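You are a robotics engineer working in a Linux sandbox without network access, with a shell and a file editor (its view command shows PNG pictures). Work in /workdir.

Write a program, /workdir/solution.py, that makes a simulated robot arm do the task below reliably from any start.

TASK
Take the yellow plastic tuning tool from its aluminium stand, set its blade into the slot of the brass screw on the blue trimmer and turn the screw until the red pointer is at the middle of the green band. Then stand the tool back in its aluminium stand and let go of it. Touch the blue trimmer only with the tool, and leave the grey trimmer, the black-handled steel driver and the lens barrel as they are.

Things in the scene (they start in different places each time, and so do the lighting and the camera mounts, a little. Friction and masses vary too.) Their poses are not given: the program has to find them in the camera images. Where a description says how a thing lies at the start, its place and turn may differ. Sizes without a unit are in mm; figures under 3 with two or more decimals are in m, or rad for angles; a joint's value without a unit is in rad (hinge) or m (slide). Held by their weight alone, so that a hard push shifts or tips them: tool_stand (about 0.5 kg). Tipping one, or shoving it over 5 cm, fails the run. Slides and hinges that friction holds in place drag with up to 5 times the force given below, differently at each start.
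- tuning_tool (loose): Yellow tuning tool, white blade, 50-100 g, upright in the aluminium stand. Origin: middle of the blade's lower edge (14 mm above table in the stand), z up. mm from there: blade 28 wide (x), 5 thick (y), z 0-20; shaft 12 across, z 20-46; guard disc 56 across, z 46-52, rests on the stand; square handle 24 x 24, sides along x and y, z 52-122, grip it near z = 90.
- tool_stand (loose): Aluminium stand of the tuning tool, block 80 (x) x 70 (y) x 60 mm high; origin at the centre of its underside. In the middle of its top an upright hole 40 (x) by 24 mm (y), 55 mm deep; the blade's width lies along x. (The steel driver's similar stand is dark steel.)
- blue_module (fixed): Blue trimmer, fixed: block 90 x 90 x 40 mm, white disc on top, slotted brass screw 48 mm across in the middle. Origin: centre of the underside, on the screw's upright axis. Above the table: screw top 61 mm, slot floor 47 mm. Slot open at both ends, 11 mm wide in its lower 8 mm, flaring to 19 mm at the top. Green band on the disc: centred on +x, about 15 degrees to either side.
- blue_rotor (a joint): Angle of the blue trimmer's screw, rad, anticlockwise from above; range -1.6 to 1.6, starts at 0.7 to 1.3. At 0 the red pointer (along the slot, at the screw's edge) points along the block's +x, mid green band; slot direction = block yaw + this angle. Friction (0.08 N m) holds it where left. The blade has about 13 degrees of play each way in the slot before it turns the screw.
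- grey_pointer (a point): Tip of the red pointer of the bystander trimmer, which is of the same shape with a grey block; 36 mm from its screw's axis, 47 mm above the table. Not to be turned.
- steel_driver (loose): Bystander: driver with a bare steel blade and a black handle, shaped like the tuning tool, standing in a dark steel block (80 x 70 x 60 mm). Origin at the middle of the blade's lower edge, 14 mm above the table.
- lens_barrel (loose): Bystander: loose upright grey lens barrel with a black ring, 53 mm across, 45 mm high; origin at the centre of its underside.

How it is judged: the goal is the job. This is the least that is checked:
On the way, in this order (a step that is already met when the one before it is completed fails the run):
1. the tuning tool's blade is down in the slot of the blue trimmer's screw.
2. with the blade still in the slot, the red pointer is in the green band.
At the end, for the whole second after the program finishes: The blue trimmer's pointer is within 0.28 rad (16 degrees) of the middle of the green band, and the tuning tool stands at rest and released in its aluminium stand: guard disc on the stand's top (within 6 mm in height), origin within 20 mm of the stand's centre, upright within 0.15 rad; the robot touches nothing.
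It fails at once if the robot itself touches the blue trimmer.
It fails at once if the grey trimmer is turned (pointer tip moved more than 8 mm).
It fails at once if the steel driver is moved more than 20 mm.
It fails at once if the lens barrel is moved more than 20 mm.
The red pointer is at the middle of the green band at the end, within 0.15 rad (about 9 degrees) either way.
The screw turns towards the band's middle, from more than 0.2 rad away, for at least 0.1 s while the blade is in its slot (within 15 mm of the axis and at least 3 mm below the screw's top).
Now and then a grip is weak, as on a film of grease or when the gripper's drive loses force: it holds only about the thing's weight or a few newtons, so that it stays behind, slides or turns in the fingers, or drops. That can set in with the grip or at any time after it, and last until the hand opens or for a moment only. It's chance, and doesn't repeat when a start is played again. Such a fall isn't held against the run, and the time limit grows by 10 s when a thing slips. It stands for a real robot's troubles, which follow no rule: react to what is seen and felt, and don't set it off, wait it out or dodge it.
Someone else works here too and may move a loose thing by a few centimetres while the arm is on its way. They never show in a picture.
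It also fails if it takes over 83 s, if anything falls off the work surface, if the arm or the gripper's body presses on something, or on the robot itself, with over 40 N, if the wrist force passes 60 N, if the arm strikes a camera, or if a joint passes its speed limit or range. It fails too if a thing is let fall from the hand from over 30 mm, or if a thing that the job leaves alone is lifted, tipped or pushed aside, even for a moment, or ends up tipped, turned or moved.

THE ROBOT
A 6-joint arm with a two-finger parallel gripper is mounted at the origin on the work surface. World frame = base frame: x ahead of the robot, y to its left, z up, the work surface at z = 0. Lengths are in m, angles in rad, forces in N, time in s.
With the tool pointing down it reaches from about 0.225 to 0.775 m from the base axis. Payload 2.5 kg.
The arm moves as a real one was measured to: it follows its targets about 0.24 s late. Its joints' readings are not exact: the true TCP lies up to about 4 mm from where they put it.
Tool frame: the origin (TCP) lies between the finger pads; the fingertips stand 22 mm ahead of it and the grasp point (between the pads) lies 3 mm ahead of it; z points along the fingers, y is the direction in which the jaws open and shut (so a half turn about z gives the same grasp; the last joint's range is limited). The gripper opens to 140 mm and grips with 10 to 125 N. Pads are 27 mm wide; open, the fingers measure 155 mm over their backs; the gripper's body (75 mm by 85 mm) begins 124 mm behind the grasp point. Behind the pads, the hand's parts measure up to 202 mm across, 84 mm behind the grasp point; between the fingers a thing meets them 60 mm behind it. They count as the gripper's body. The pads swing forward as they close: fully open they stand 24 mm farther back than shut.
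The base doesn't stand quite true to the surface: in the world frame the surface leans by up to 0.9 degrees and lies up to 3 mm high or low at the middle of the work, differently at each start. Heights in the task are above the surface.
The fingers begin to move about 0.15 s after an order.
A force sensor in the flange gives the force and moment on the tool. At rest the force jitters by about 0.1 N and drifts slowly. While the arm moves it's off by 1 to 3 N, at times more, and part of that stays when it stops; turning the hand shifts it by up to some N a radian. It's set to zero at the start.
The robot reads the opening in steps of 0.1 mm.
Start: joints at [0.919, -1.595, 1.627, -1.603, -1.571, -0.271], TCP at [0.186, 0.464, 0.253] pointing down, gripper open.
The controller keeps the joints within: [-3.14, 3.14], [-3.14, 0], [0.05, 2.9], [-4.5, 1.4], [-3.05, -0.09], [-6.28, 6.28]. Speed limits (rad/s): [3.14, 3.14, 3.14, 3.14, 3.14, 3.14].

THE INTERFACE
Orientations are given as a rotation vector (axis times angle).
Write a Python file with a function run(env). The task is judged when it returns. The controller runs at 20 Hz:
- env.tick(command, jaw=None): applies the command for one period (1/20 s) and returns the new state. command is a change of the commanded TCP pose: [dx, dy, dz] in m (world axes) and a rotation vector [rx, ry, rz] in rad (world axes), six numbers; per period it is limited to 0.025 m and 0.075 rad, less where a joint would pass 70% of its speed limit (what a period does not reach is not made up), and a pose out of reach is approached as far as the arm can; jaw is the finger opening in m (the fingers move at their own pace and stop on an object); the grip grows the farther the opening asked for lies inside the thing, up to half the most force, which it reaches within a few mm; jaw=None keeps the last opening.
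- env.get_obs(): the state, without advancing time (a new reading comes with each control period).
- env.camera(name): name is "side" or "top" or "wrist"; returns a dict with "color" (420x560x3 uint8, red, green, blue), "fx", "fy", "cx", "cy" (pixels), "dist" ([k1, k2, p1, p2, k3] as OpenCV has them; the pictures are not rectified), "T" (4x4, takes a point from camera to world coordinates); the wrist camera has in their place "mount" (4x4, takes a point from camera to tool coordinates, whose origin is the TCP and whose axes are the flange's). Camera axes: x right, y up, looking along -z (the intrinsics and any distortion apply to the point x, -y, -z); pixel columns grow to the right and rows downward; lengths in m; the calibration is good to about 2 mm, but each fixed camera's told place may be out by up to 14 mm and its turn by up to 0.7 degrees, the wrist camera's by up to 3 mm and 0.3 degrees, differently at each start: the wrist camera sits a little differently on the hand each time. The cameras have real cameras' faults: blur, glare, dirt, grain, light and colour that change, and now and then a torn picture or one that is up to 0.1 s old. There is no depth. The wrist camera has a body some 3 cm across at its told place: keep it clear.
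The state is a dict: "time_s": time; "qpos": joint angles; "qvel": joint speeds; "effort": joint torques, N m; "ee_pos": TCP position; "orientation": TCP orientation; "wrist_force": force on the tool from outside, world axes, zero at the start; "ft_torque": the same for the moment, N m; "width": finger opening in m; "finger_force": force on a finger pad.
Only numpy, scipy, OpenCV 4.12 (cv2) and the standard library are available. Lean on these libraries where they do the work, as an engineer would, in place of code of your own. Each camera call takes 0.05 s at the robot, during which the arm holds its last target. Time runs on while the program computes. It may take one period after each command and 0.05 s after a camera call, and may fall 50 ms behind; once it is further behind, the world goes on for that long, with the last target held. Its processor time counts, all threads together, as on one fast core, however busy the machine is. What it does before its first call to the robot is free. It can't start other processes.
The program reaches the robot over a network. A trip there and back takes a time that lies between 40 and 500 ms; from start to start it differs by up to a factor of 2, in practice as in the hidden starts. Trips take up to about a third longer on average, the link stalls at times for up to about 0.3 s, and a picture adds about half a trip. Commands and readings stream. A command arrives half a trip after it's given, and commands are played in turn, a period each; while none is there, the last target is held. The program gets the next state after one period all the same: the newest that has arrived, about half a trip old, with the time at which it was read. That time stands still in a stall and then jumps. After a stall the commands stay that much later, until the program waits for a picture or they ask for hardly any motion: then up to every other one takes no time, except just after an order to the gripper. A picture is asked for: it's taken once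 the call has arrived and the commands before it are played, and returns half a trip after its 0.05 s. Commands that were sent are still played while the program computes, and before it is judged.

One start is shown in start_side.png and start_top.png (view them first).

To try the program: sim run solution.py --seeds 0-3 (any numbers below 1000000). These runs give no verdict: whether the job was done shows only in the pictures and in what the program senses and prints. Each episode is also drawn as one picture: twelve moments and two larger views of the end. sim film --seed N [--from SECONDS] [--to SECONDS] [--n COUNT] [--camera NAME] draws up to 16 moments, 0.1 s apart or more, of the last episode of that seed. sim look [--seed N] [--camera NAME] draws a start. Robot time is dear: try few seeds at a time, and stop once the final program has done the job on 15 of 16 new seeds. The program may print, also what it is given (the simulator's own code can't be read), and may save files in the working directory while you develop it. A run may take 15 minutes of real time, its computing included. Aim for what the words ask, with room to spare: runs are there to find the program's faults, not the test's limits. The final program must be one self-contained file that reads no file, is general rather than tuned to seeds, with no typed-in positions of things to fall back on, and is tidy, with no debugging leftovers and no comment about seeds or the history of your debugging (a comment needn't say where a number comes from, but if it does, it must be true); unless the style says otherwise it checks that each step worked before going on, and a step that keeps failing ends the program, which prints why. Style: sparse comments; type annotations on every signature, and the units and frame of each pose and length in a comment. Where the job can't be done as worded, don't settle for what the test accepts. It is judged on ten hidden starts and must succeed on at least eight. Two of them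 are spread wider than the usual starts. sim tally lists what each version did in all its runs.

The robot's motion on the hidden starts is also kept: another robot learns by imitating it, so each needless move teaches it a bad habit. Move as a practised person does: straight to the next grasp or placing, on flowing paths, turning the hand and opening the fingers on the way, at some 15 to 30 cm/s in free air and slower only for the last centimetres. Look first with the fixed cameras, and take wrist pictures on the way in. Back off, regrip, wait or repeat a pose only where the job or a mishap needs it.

View /workdir/start_side.png

View /workdir/start_top.png

```bash
cd /workdir; ls -la; sim --help; sim run --help; sim look --help; sim film --help; nproc; python3 -V; python3 -c "import matplotlib"
```

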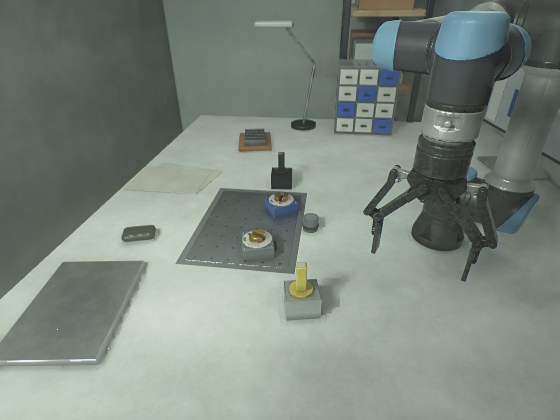

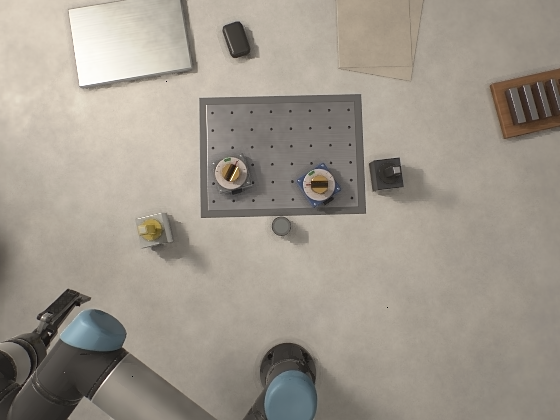

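```text
total 536
drwxr-xr-x  3 agent agent   4096 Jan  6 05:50 .
drwxr-xr-x 23 root  root    4096 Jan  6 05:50 ..
drwxr-xr-x  2 agent agent   4096 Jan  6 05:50 pics
-rw-r--r--  1 agent agent 275295 Jan  1  1970 start_side.png
-rw-r--r--  1 agent agent 254274 Jan  1  1970 start_top.png
usage: sim [-h] {run,look,film,tally} ...

positional arguments:
  {run,look,film,tally}

options:
  -h, --help            show this help message and exit
usage: sim run [-h] [--seeds SEEDS] [--film] program

positional arguments:
  program

options:
  -h, --help     show this help message and exit
  --seeds SEEDS
  --film
usage: sim look [-h] [--seed SEED] [--camera CAMERA]

options:
  -h, --help       show this help message and exit
  --seed SEED
  --camera CAMERA
usage: sim film [-h] [--seed SEED] [--from START] [--to STOP] [--n N]
                [--camera CAMERA]

options:
  -h, --help       show this help message and exit
  --seed SEED
  --from START
  --to STOP
  --n N
  --camera CAMERA
4
Python 3.13.15
Traceback (most recent call last):
  File "<string>", line 1, in <module>
    import matplotlib
ModuleNotFoundError: No module named 'matplotlib'
```

```bash
cd /workdir; ls pics; sim look --seed 1 --camera wrist; sim look --seed 1 --camera top; sim look --seed 2;  ls -la pics; sim tally; python3 -c "import scipy,cv2,numpy;print(scipy.__version__,cv2.__version__,numpy.__version__)"
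```

```text
picture: /workdir/pics/look_1.png
picture: /workdir/pics/look_2.png
picture: /workdir/pics/look_3.png
total 564
drwxr-xr-x 2 agent agent   4096 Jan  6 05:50 .
drwxr-xr-x 3 agent agent   4096 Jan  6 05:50 ..
-rw-r--r-- 1 agent agent  36662 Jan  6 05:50 look_1.png
-rw-r--r-- 1 agent agent 252026 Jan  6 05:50 look_2.png
-rw-r--r-- 1 agent agent 275934 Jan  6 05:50 look_3.png
no runs yet
1.16.1 4.12.0 2.3.5
```

View /workdir/pics/look_1.png

View /workdir/pics/look_2.png

View /workdir/pics/look_3.png

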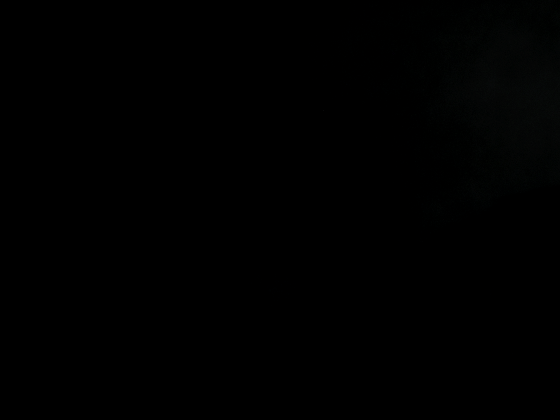

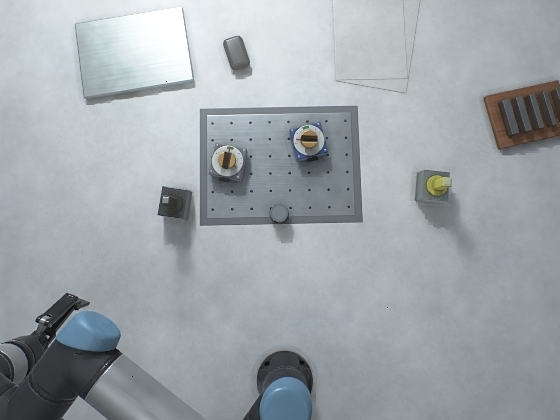

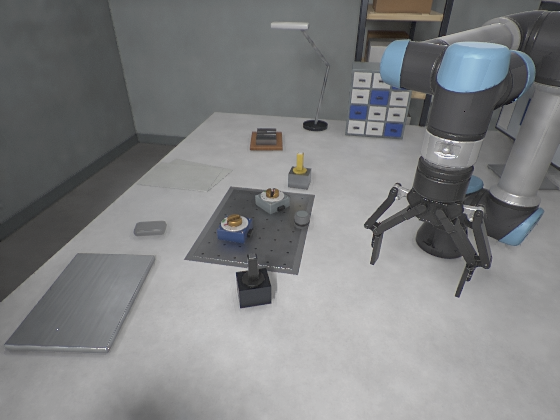

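```bash
cd /workdir; mkdir -p dev data; cat > dev/probe0.py <<'E'
import numpy as np, pickle, time, os
def run(env):
    o=env.get_obs(); print(o)
    d={'obs':o}
    for n in ('top','side','wrist','wrist'):
        c=env.camera(n); d[n]=c
        print(n,{k:v for k,v in c.items() if k!='color'}, c['color'].mean(), env.get_obs()['time_s'])
    for i in range(5): print(env.tick(np.zeros(6))['time_s'])
    k=len(os.listdir('/workdir/data'))
    pickle.dump(d,open('/workdir/data/p0_%d.pkl'%k,'wb'))
E
sim run dev/probe0.py --seeds 1; ls data pics
```

```text
seed 1: ran (2.59 s)
  peaks (forces smoothed over 0.04 s; joint_speed as a share of its limit): {'wrist_N': 0.03, 'joint_speed': 0.0}
  printed:
    {'time_s': 0.0, 'qpos': array([ 0.918708, -1.594488,  1.6272  , -1.603524, -1.570788, -0.271284]), 'qvel': array([-0.00059812,  0.00049815, -0.00188191, -0.00022638,  0.0033574 ,
            0.00193159]), 'effort': array([-3.47151597e-01, -2.20576688e+01, -2.37443098e+01, -2.67871475e+00,
           -1.06176163e-02,  7.91287431e-03]), 'ee_pos': array([0.18582727, 0.46420485, 0.25319548]), 'orientation': array([-2.60170162e+00, -1.76087256e+00, -1.91801373e-05]), 'wrist_force': array([0., 0., 0.]), 'ft_torque': array([0.01316571, 0.00877663, 0.00496098]), 'finger_force': 0.0, 'width': 0.14003000000000002}
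    top {'fx': 430.6225, 'fy': 430.6225, 'cx': 276.805, 'cy': 189.98749999999998, 'dist': array([0., 0., 0., 0., 0.]), 'T': array([[-0.01989478,  0.99476554, -0.1002283 ,  0.38325053],
           [-0.99977641, -0.02051247, -0.00513588,  0.02192281],
           [-0.00716493,  0.10010371,  0.99495121,  1.21310044],
           [ 0.        ,  0.        ,  0.        ,  1.        ]])} 165.1945989229025 0.1667
    side {'fx': 360.6575, 'fy': 360.6575, 'cx': 279.5, 'cy': 209.5, 'dist': array([-0.,  0.,  0.,  0.,  0.]), 'T': array([[-0.98803604,  0.07916153, -0.13235646,  0.35230006],
           [-0.15419197, -0.52430499,  0.83745395,  0.98128721],
           [-0.00310102,  0.84784299,  0.5302383 ,  0.66707011],
           [ 0.        ,  0.        ,  0.        ,  1.        ]])} 119.95304563492064 0.4
    wrist {'fx': 343.84, 'fy': 342.88625, 'cx': 272.96375, 'cy': 211.69625, 'dist': array([-0.05149,  0.05464, -0.00058,  0.00043, -0.01781]), 'mount': array([[-4.98564102e-04,  9.69537220e-01,  2.44943527e-01,
             8.28984878e-02],
           [ 9.99999819e-01,  4.00525128e-04,  4.50062893e-04,
            -1.91527666e-02],
           [ 3.38246689e-04,  2.44943707e-01, -9.69537243e-01,
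            -2.01310288e-01],
           [ 0.00000000e+00,  0.00000000e+00,  0.00000000e+00,
             1.00000000e+00]])} 0.335109126984127 0.6583
    wrist {'fx': 343.84, 'fy': 342.88625, 'cx': 272.96375, 'cy': 211.69625, 'dist': array([-0.05149,  0.05464, -0.00058,  0.00043, -0.01781]), 'mount': array([[-4.98564102e-04,  9.69537220e-01,  2.44943527e-01,
             8.28984878e-02],
           [ 9.99999819e-01,  4.00525128e-04,  4.50062893e-04,
            -1.91527666e-02],
           [ 3.38246689e-04,  2.44943707e-01, -9.69537243e-01,
            -2.01310288e-01],
           [ 0.00000000e+00,  0.00000000e+00,  0.00000000e+00,
             1.00000000e+00]])} 0.33475198412698415 0.9
    0.9417
    1.0
    1.05
    1.0833
    1.125
seed 1 drawn, picture: /workdir/pics/film_1_1.png
1 run
data:
p0_0.pkl

pics:
film_1_1.png
look_1.png
look_2.png
look_3.png
```

```bash
cd /workdir; for s in 0 2 3 4 5 6 7 8 9 10 11 12; do sim look --seed $s --camera wrist; done >/dev/null; python3 -c "
import cv2,numpy as np
ims=[cv2.imread('pics/look_%d.png'%i) for i in range(4,16)]
print([i.mean() for i in ims])
cv2.imwrite('dev/m.png',cv2.resize(np.vstack([np.hstack(ims[i*4:i*4+4]) for i in range(3)]),None,fx=.7,fy=.7,interpolation=cv2.INTER_AREA))"
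```

View /workdir/dev/m.png

View /workdir/pics/film_1_1.png

```text
[np.float64(128.16835034013604), np.float64(90.48297760770976), np.float64(36.592375283446714), np.float64(94.91397250566894), np.float64(0.0017517006802721087), np.float64(107.90369756235827), np.float64(47.54973072562358), np.float64(82.28939767573696), np.float64(91.75251842403628), np.float64(105.06798469387755), np.float64(105.10196853741496), np.float64(0.5830697278911564)]
```

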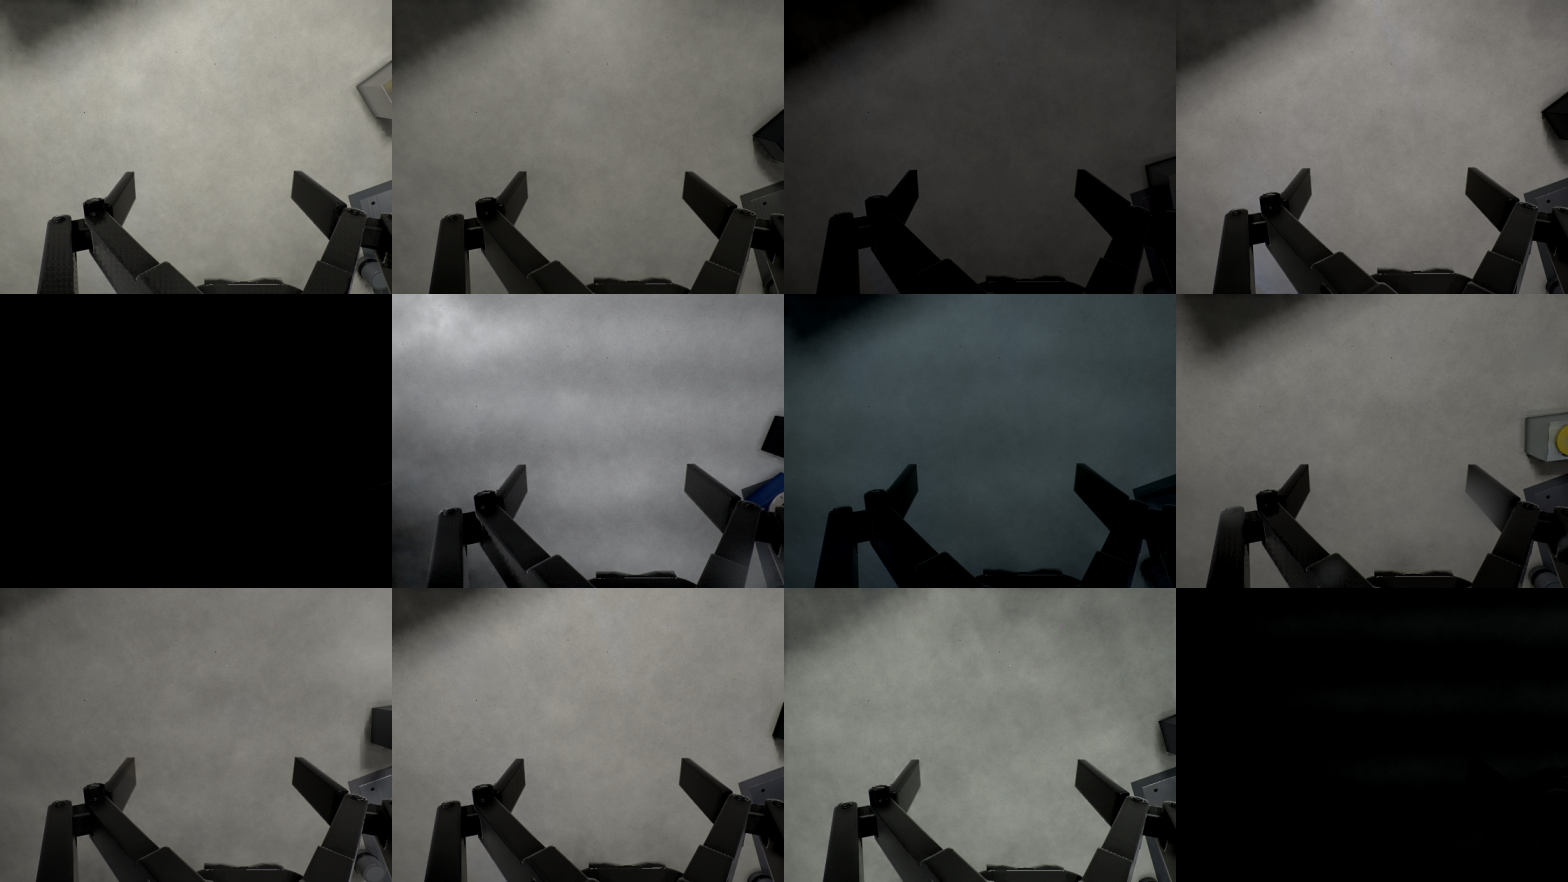

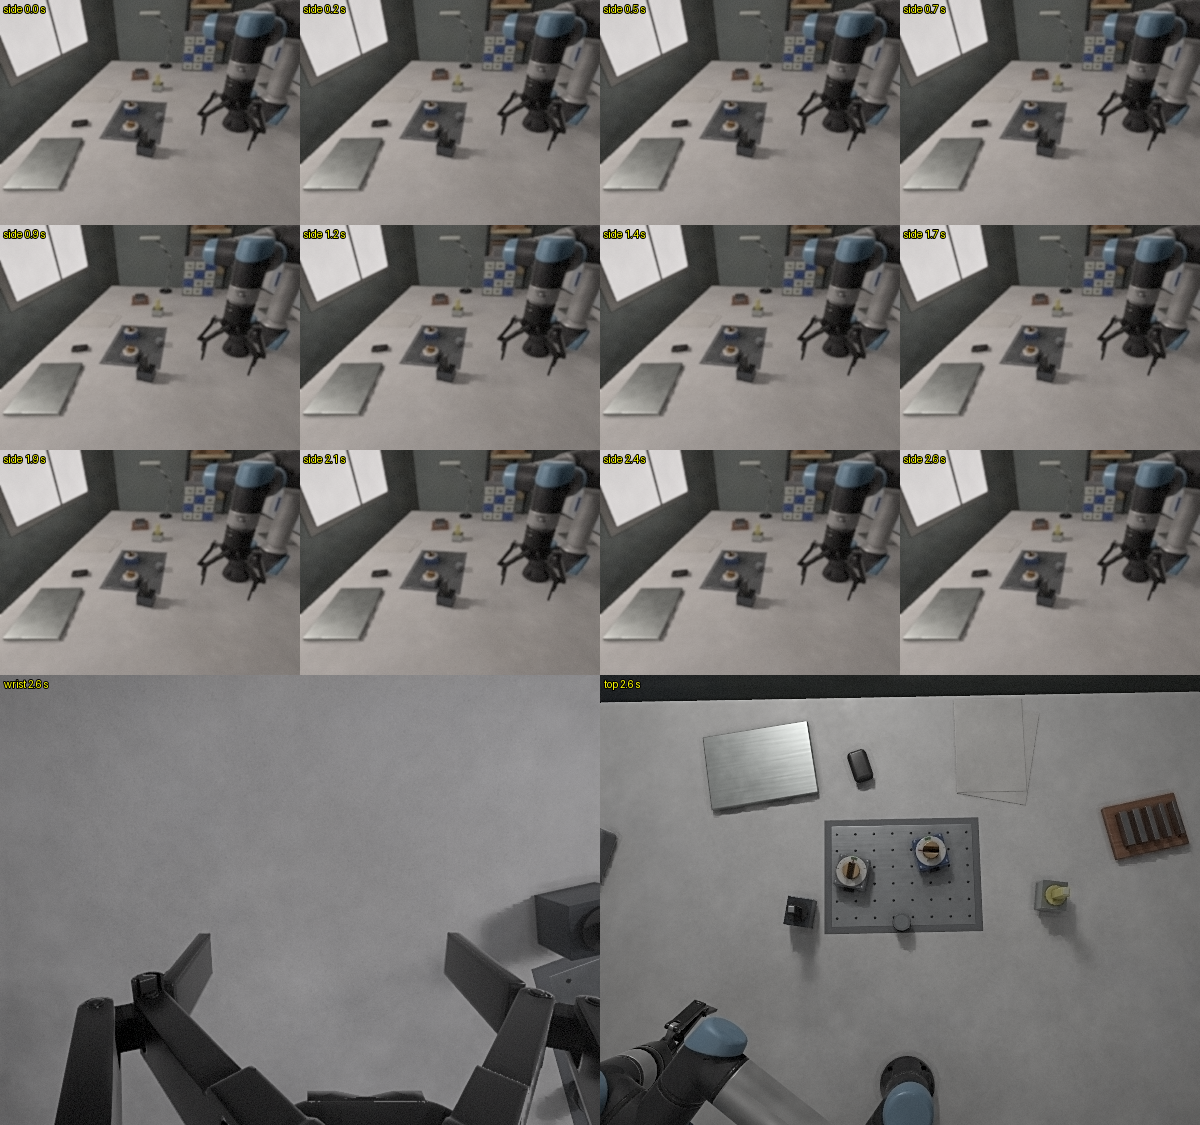

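```bash
cd /workdir; mkdir -p looks; for c in top side; do for s in $(seq 0 23); do f=$(sim look --seed $s --camera $c | awk '{print $2}'); mv $f looks/${c}_$s.png; done; done; python3 -c "
import cv2,numpy as np
for c,sl in (('top',np.s_[60:300,100:480]),('side',np.s_[110:350,110:400])):
  ims=[cv2.imread('looks/%s_%d.png'%(c,i))[sl] for i in range(24)]
  n=4 if c=='top' else 6
  cv2.imwrite('dev/m_%s.png'%c,np.vstack([np.hstack(ims[i*n:i*n+n]) for i in range(24//n)]))"; sim tally
```

View /workdir/dev/m_top.png

View /workdir/dev/m_side.png

```text
version 1, dev/probe0.py: 1 runs, on seeds 1; peak wrist force 0 N, highest fall 0 mm, largest shift of a thing to be left alone 0 mm
The program as it stands hasn't run.
```

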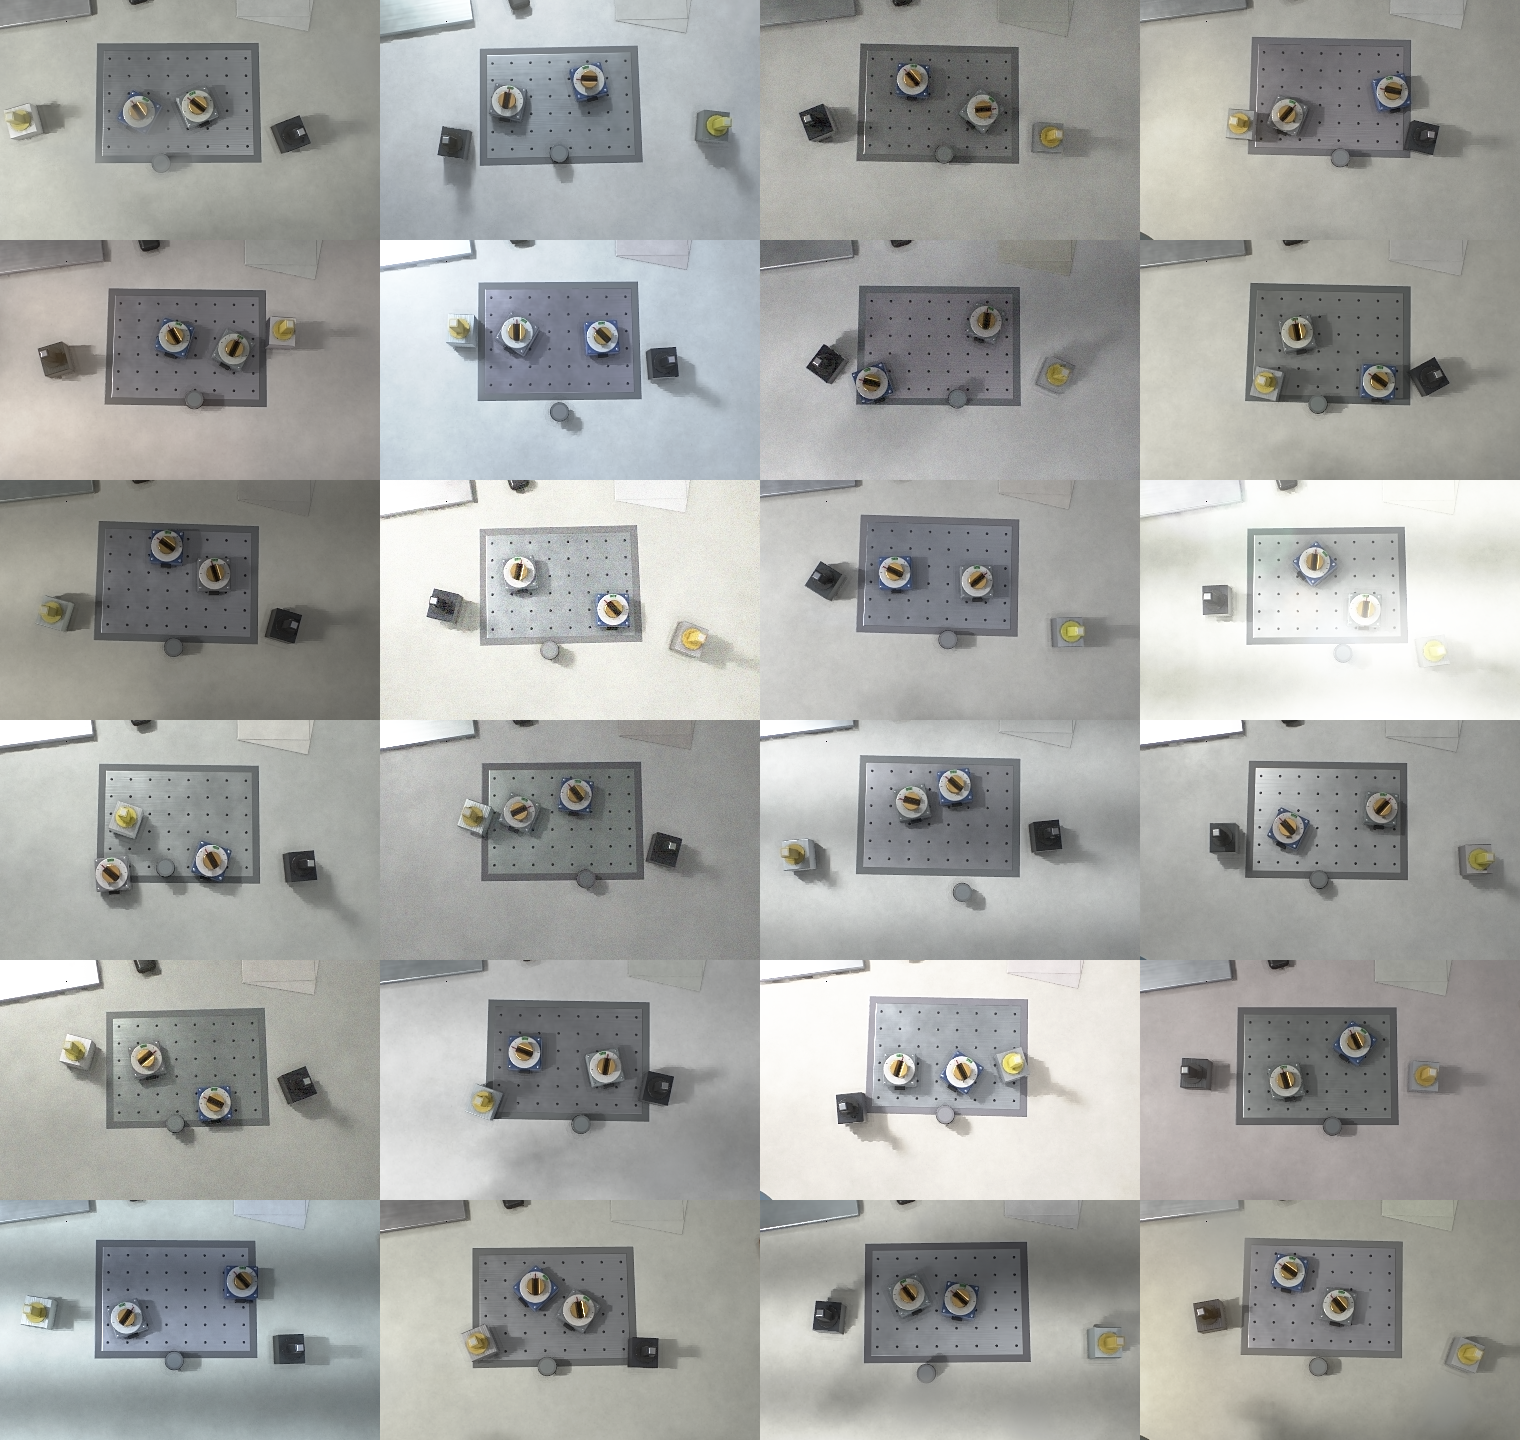

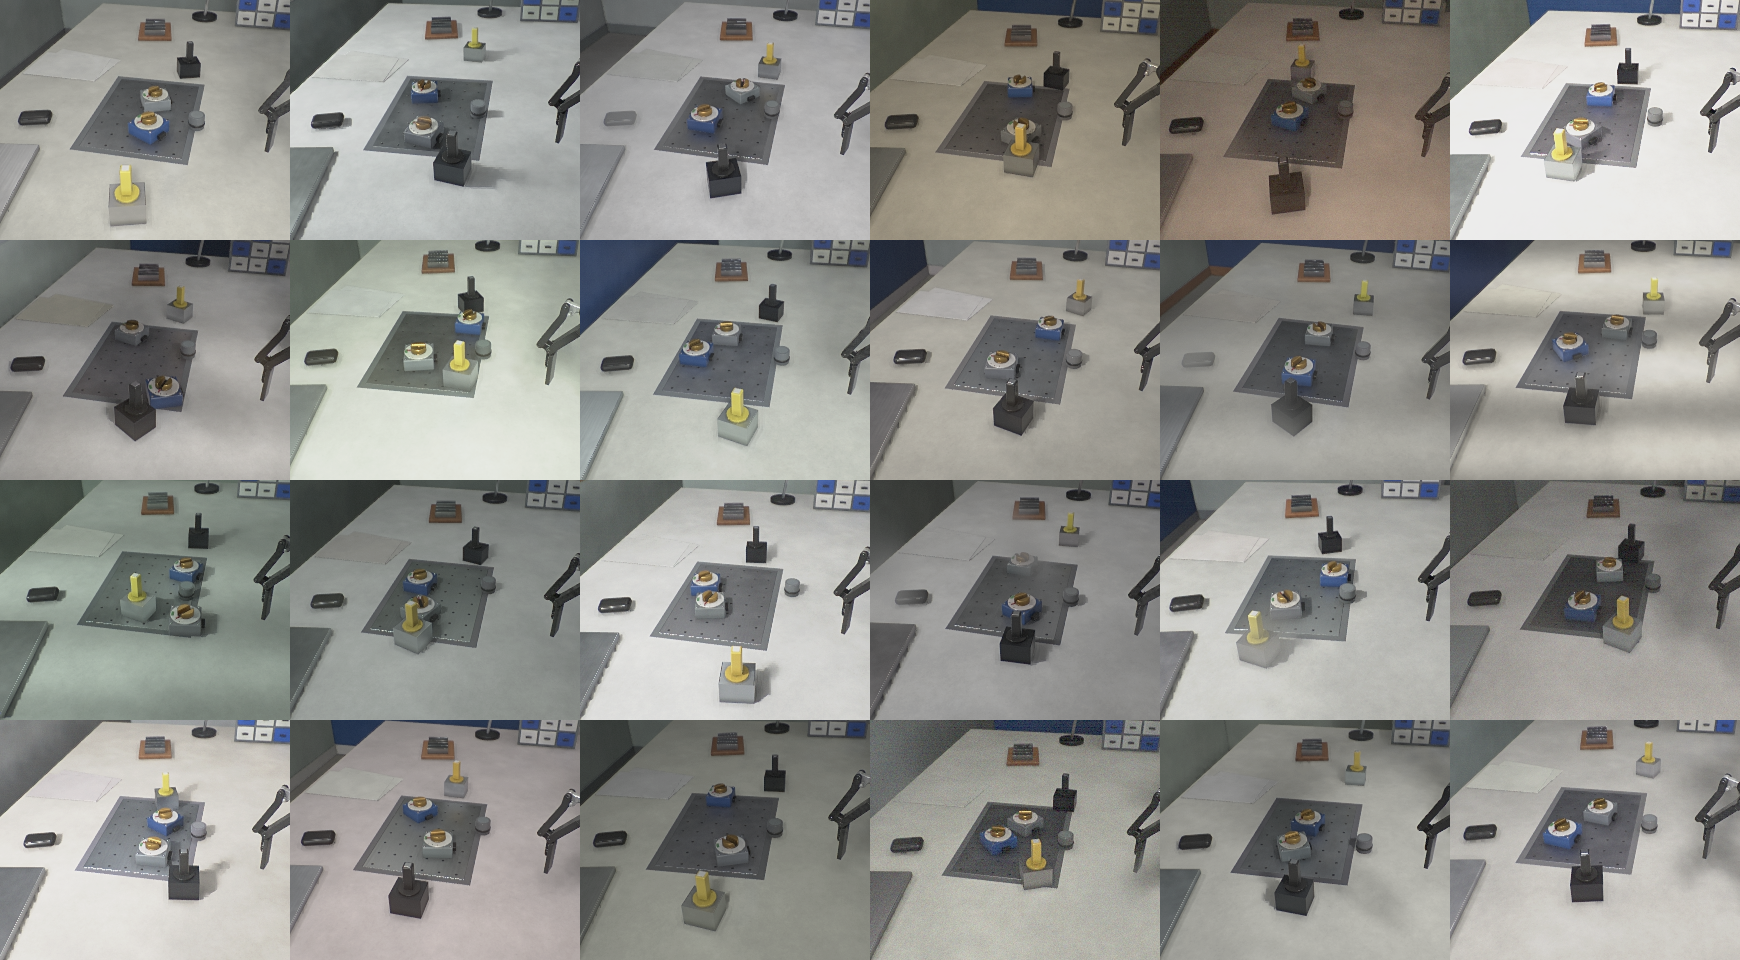

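```bash
cd /workdir; cat > dev/probe1.py <<'E'
import numpy as np, pickle, time, os, cv2
from scipy.spatial.transform import Rotation as R
def ray(c,u,v,z):
    d=c['T'][:3,:3]@np.array([(u-c['cx'])/c['fx'],-(v-c['cy'])/c['fy'],-1]);o=c['T'][:3,3]
    return o+d*(z-o[2])/d[2]
def run(env):
    o=env.get_obs(); log=[]; pics=[]
    st={'p':o['ee_pos'].copy(),'r':R.from_rotvec(o['orientation'])}
    def pic(n):
        a=env.get_obs(); c=env.camera(n); b=env.get_obs(); pics.append((n,c,a,b)); print(n,round(b['time_s'],2),c['color'].mean().round(1),c['color'].max()); return c
    def tick(d,jaw=None):
        o=env.tick(d,jaw); st['p']=st['p']+d[:3]; st['r']=R.from_rotvec(d[3:])*st['r']; log.append((st['p'].copy(),st['r'].as_rotvec(),o))
    def go(p,yaw,T,wait=10,jaw=None):
        r=R.from_euler('z',yaw)*R.from_euler('x',np.pi); dr=(r*st['r'].inv()).as_rotvec(); dp=np.array(p)-st['p']
        s=np.linspace(0,1,int(T*20)+1); s=s**3*(10-15*s+6*s*s)
        for k in np.diff(s): tick(np.r_[dp,dr]*k,jaw)
        for k in range(wait): tick(np.zeros(6))
    top=pic('top'); pic('side'); pic('wrist')
    lab=cv2.GaussianBlur(cv2.cvtColor(top['color'],cv2.COLOR_RGB2LAB)[...,2].astype(np.float32),(0,0),5)[70:260,90:490]
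    v,u=np.unravel_index(lab.argmax(),lab.shape); t=ray(top,u+90,v+70,.08)
    v,u=np.unravel_index(lab.argmin(),lab.shape); b=ray(top,u+90,v+70,.04)
    print(t,b)
    go([t[0],t[1],.24],0,3,jaw=.07); pic('wrist'); pic('wrist')
    go([t[0],t[1],.175],0,1); pic('wrist');pic('top');pic('side')
    go([t[0],t[1],.24],0,.8,0)
    go([b[0],b[1],.22],0,2); pic('wrist')
    go([b[0],b[1],.15],1.,1.5); pic('wrist');pic('top');pic('side')
    k=len(os.listdir('/workdir/data'))
    pickle.dump((log,pics),open('/workdir/data/p1_%d.pkl'%k,'wb'))
E
sim run dev/probe1.py --seeds 1;sim run dev/probe1.py --seeds 0; python3 -c "
import cv2,numpy as np,pickle
rows=[]
for k in (1,2):
  log,pics=pickle.load(open('data/p1_%d.pkl'%k,'rb'))
  w=[c['color'][...,::-1] for n,c,a,b in pics if n=='wrist']
  rows+=[np.hstack(w[:3]),np.hstack(w[3:])]
cv2.imwrite('dev/m.png',np.vstack(rows))"
```

View /workdir/dev/m.png

```text
seed 1: ran (14.73 s, 0.07 s of it while the program computed)
  peaks (forces smoothed over 0.04 s; joint_speed as a share of its limit): {'wrist_N': 0.89, 'joint_speed': 0.47}
  printed:
    top 0.17 165.2 255
    side 0.4 120.0 237
    wrist 0.66 0.3 11
    [ 0.50467279 -0.39031762  0.08      ] [ 0.59444407 -0.03236177  0.04      ]
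    wrist 4.5 1.3 36
    wrist 4.75 1.3 36
    wrist 6.51 1.3 19
    top 6.74 166.6 255
    side 7.01 133.3 237
    wrist 10.6 9.4 73
    wrist 12.87 8.8 86
    top 13.13 174.1 255
    side 13.37 133.8 237
seed 1 drawn, picture: /workdir/pics/film_2_1.png
1 run
seed 0: ran (16.24 s, 0.09 s of it while the program computed)
  peaks (forces smoothed over 0.04 s; joint_speed as a share of its limit): {'wrist_N': 0.57, 'joint_speed': 0.37}
  printed:
    top 0.26 143.8 255
    side 0.6 109.9 237
    wrist 0.97 128.2 195
    [0.53503398 0.41485758 0.08      ] [0.62112179 0.1249122  0.04      ]
    wrist 4.98 134.4 255
    wrist 5.33 134.5 255
    wrist 7.19 138.7 255
    top 7.58 146.3 255
    side 7.96 126.6 237
    wrist 11.64 163.4 255
    wrist 14.02 163.8 255
    top 14.46 150.1 255
    side 14.84 142.0 237
seed 0 drawn, picture: /workdir/pics/film_3_0.png
1 run
```

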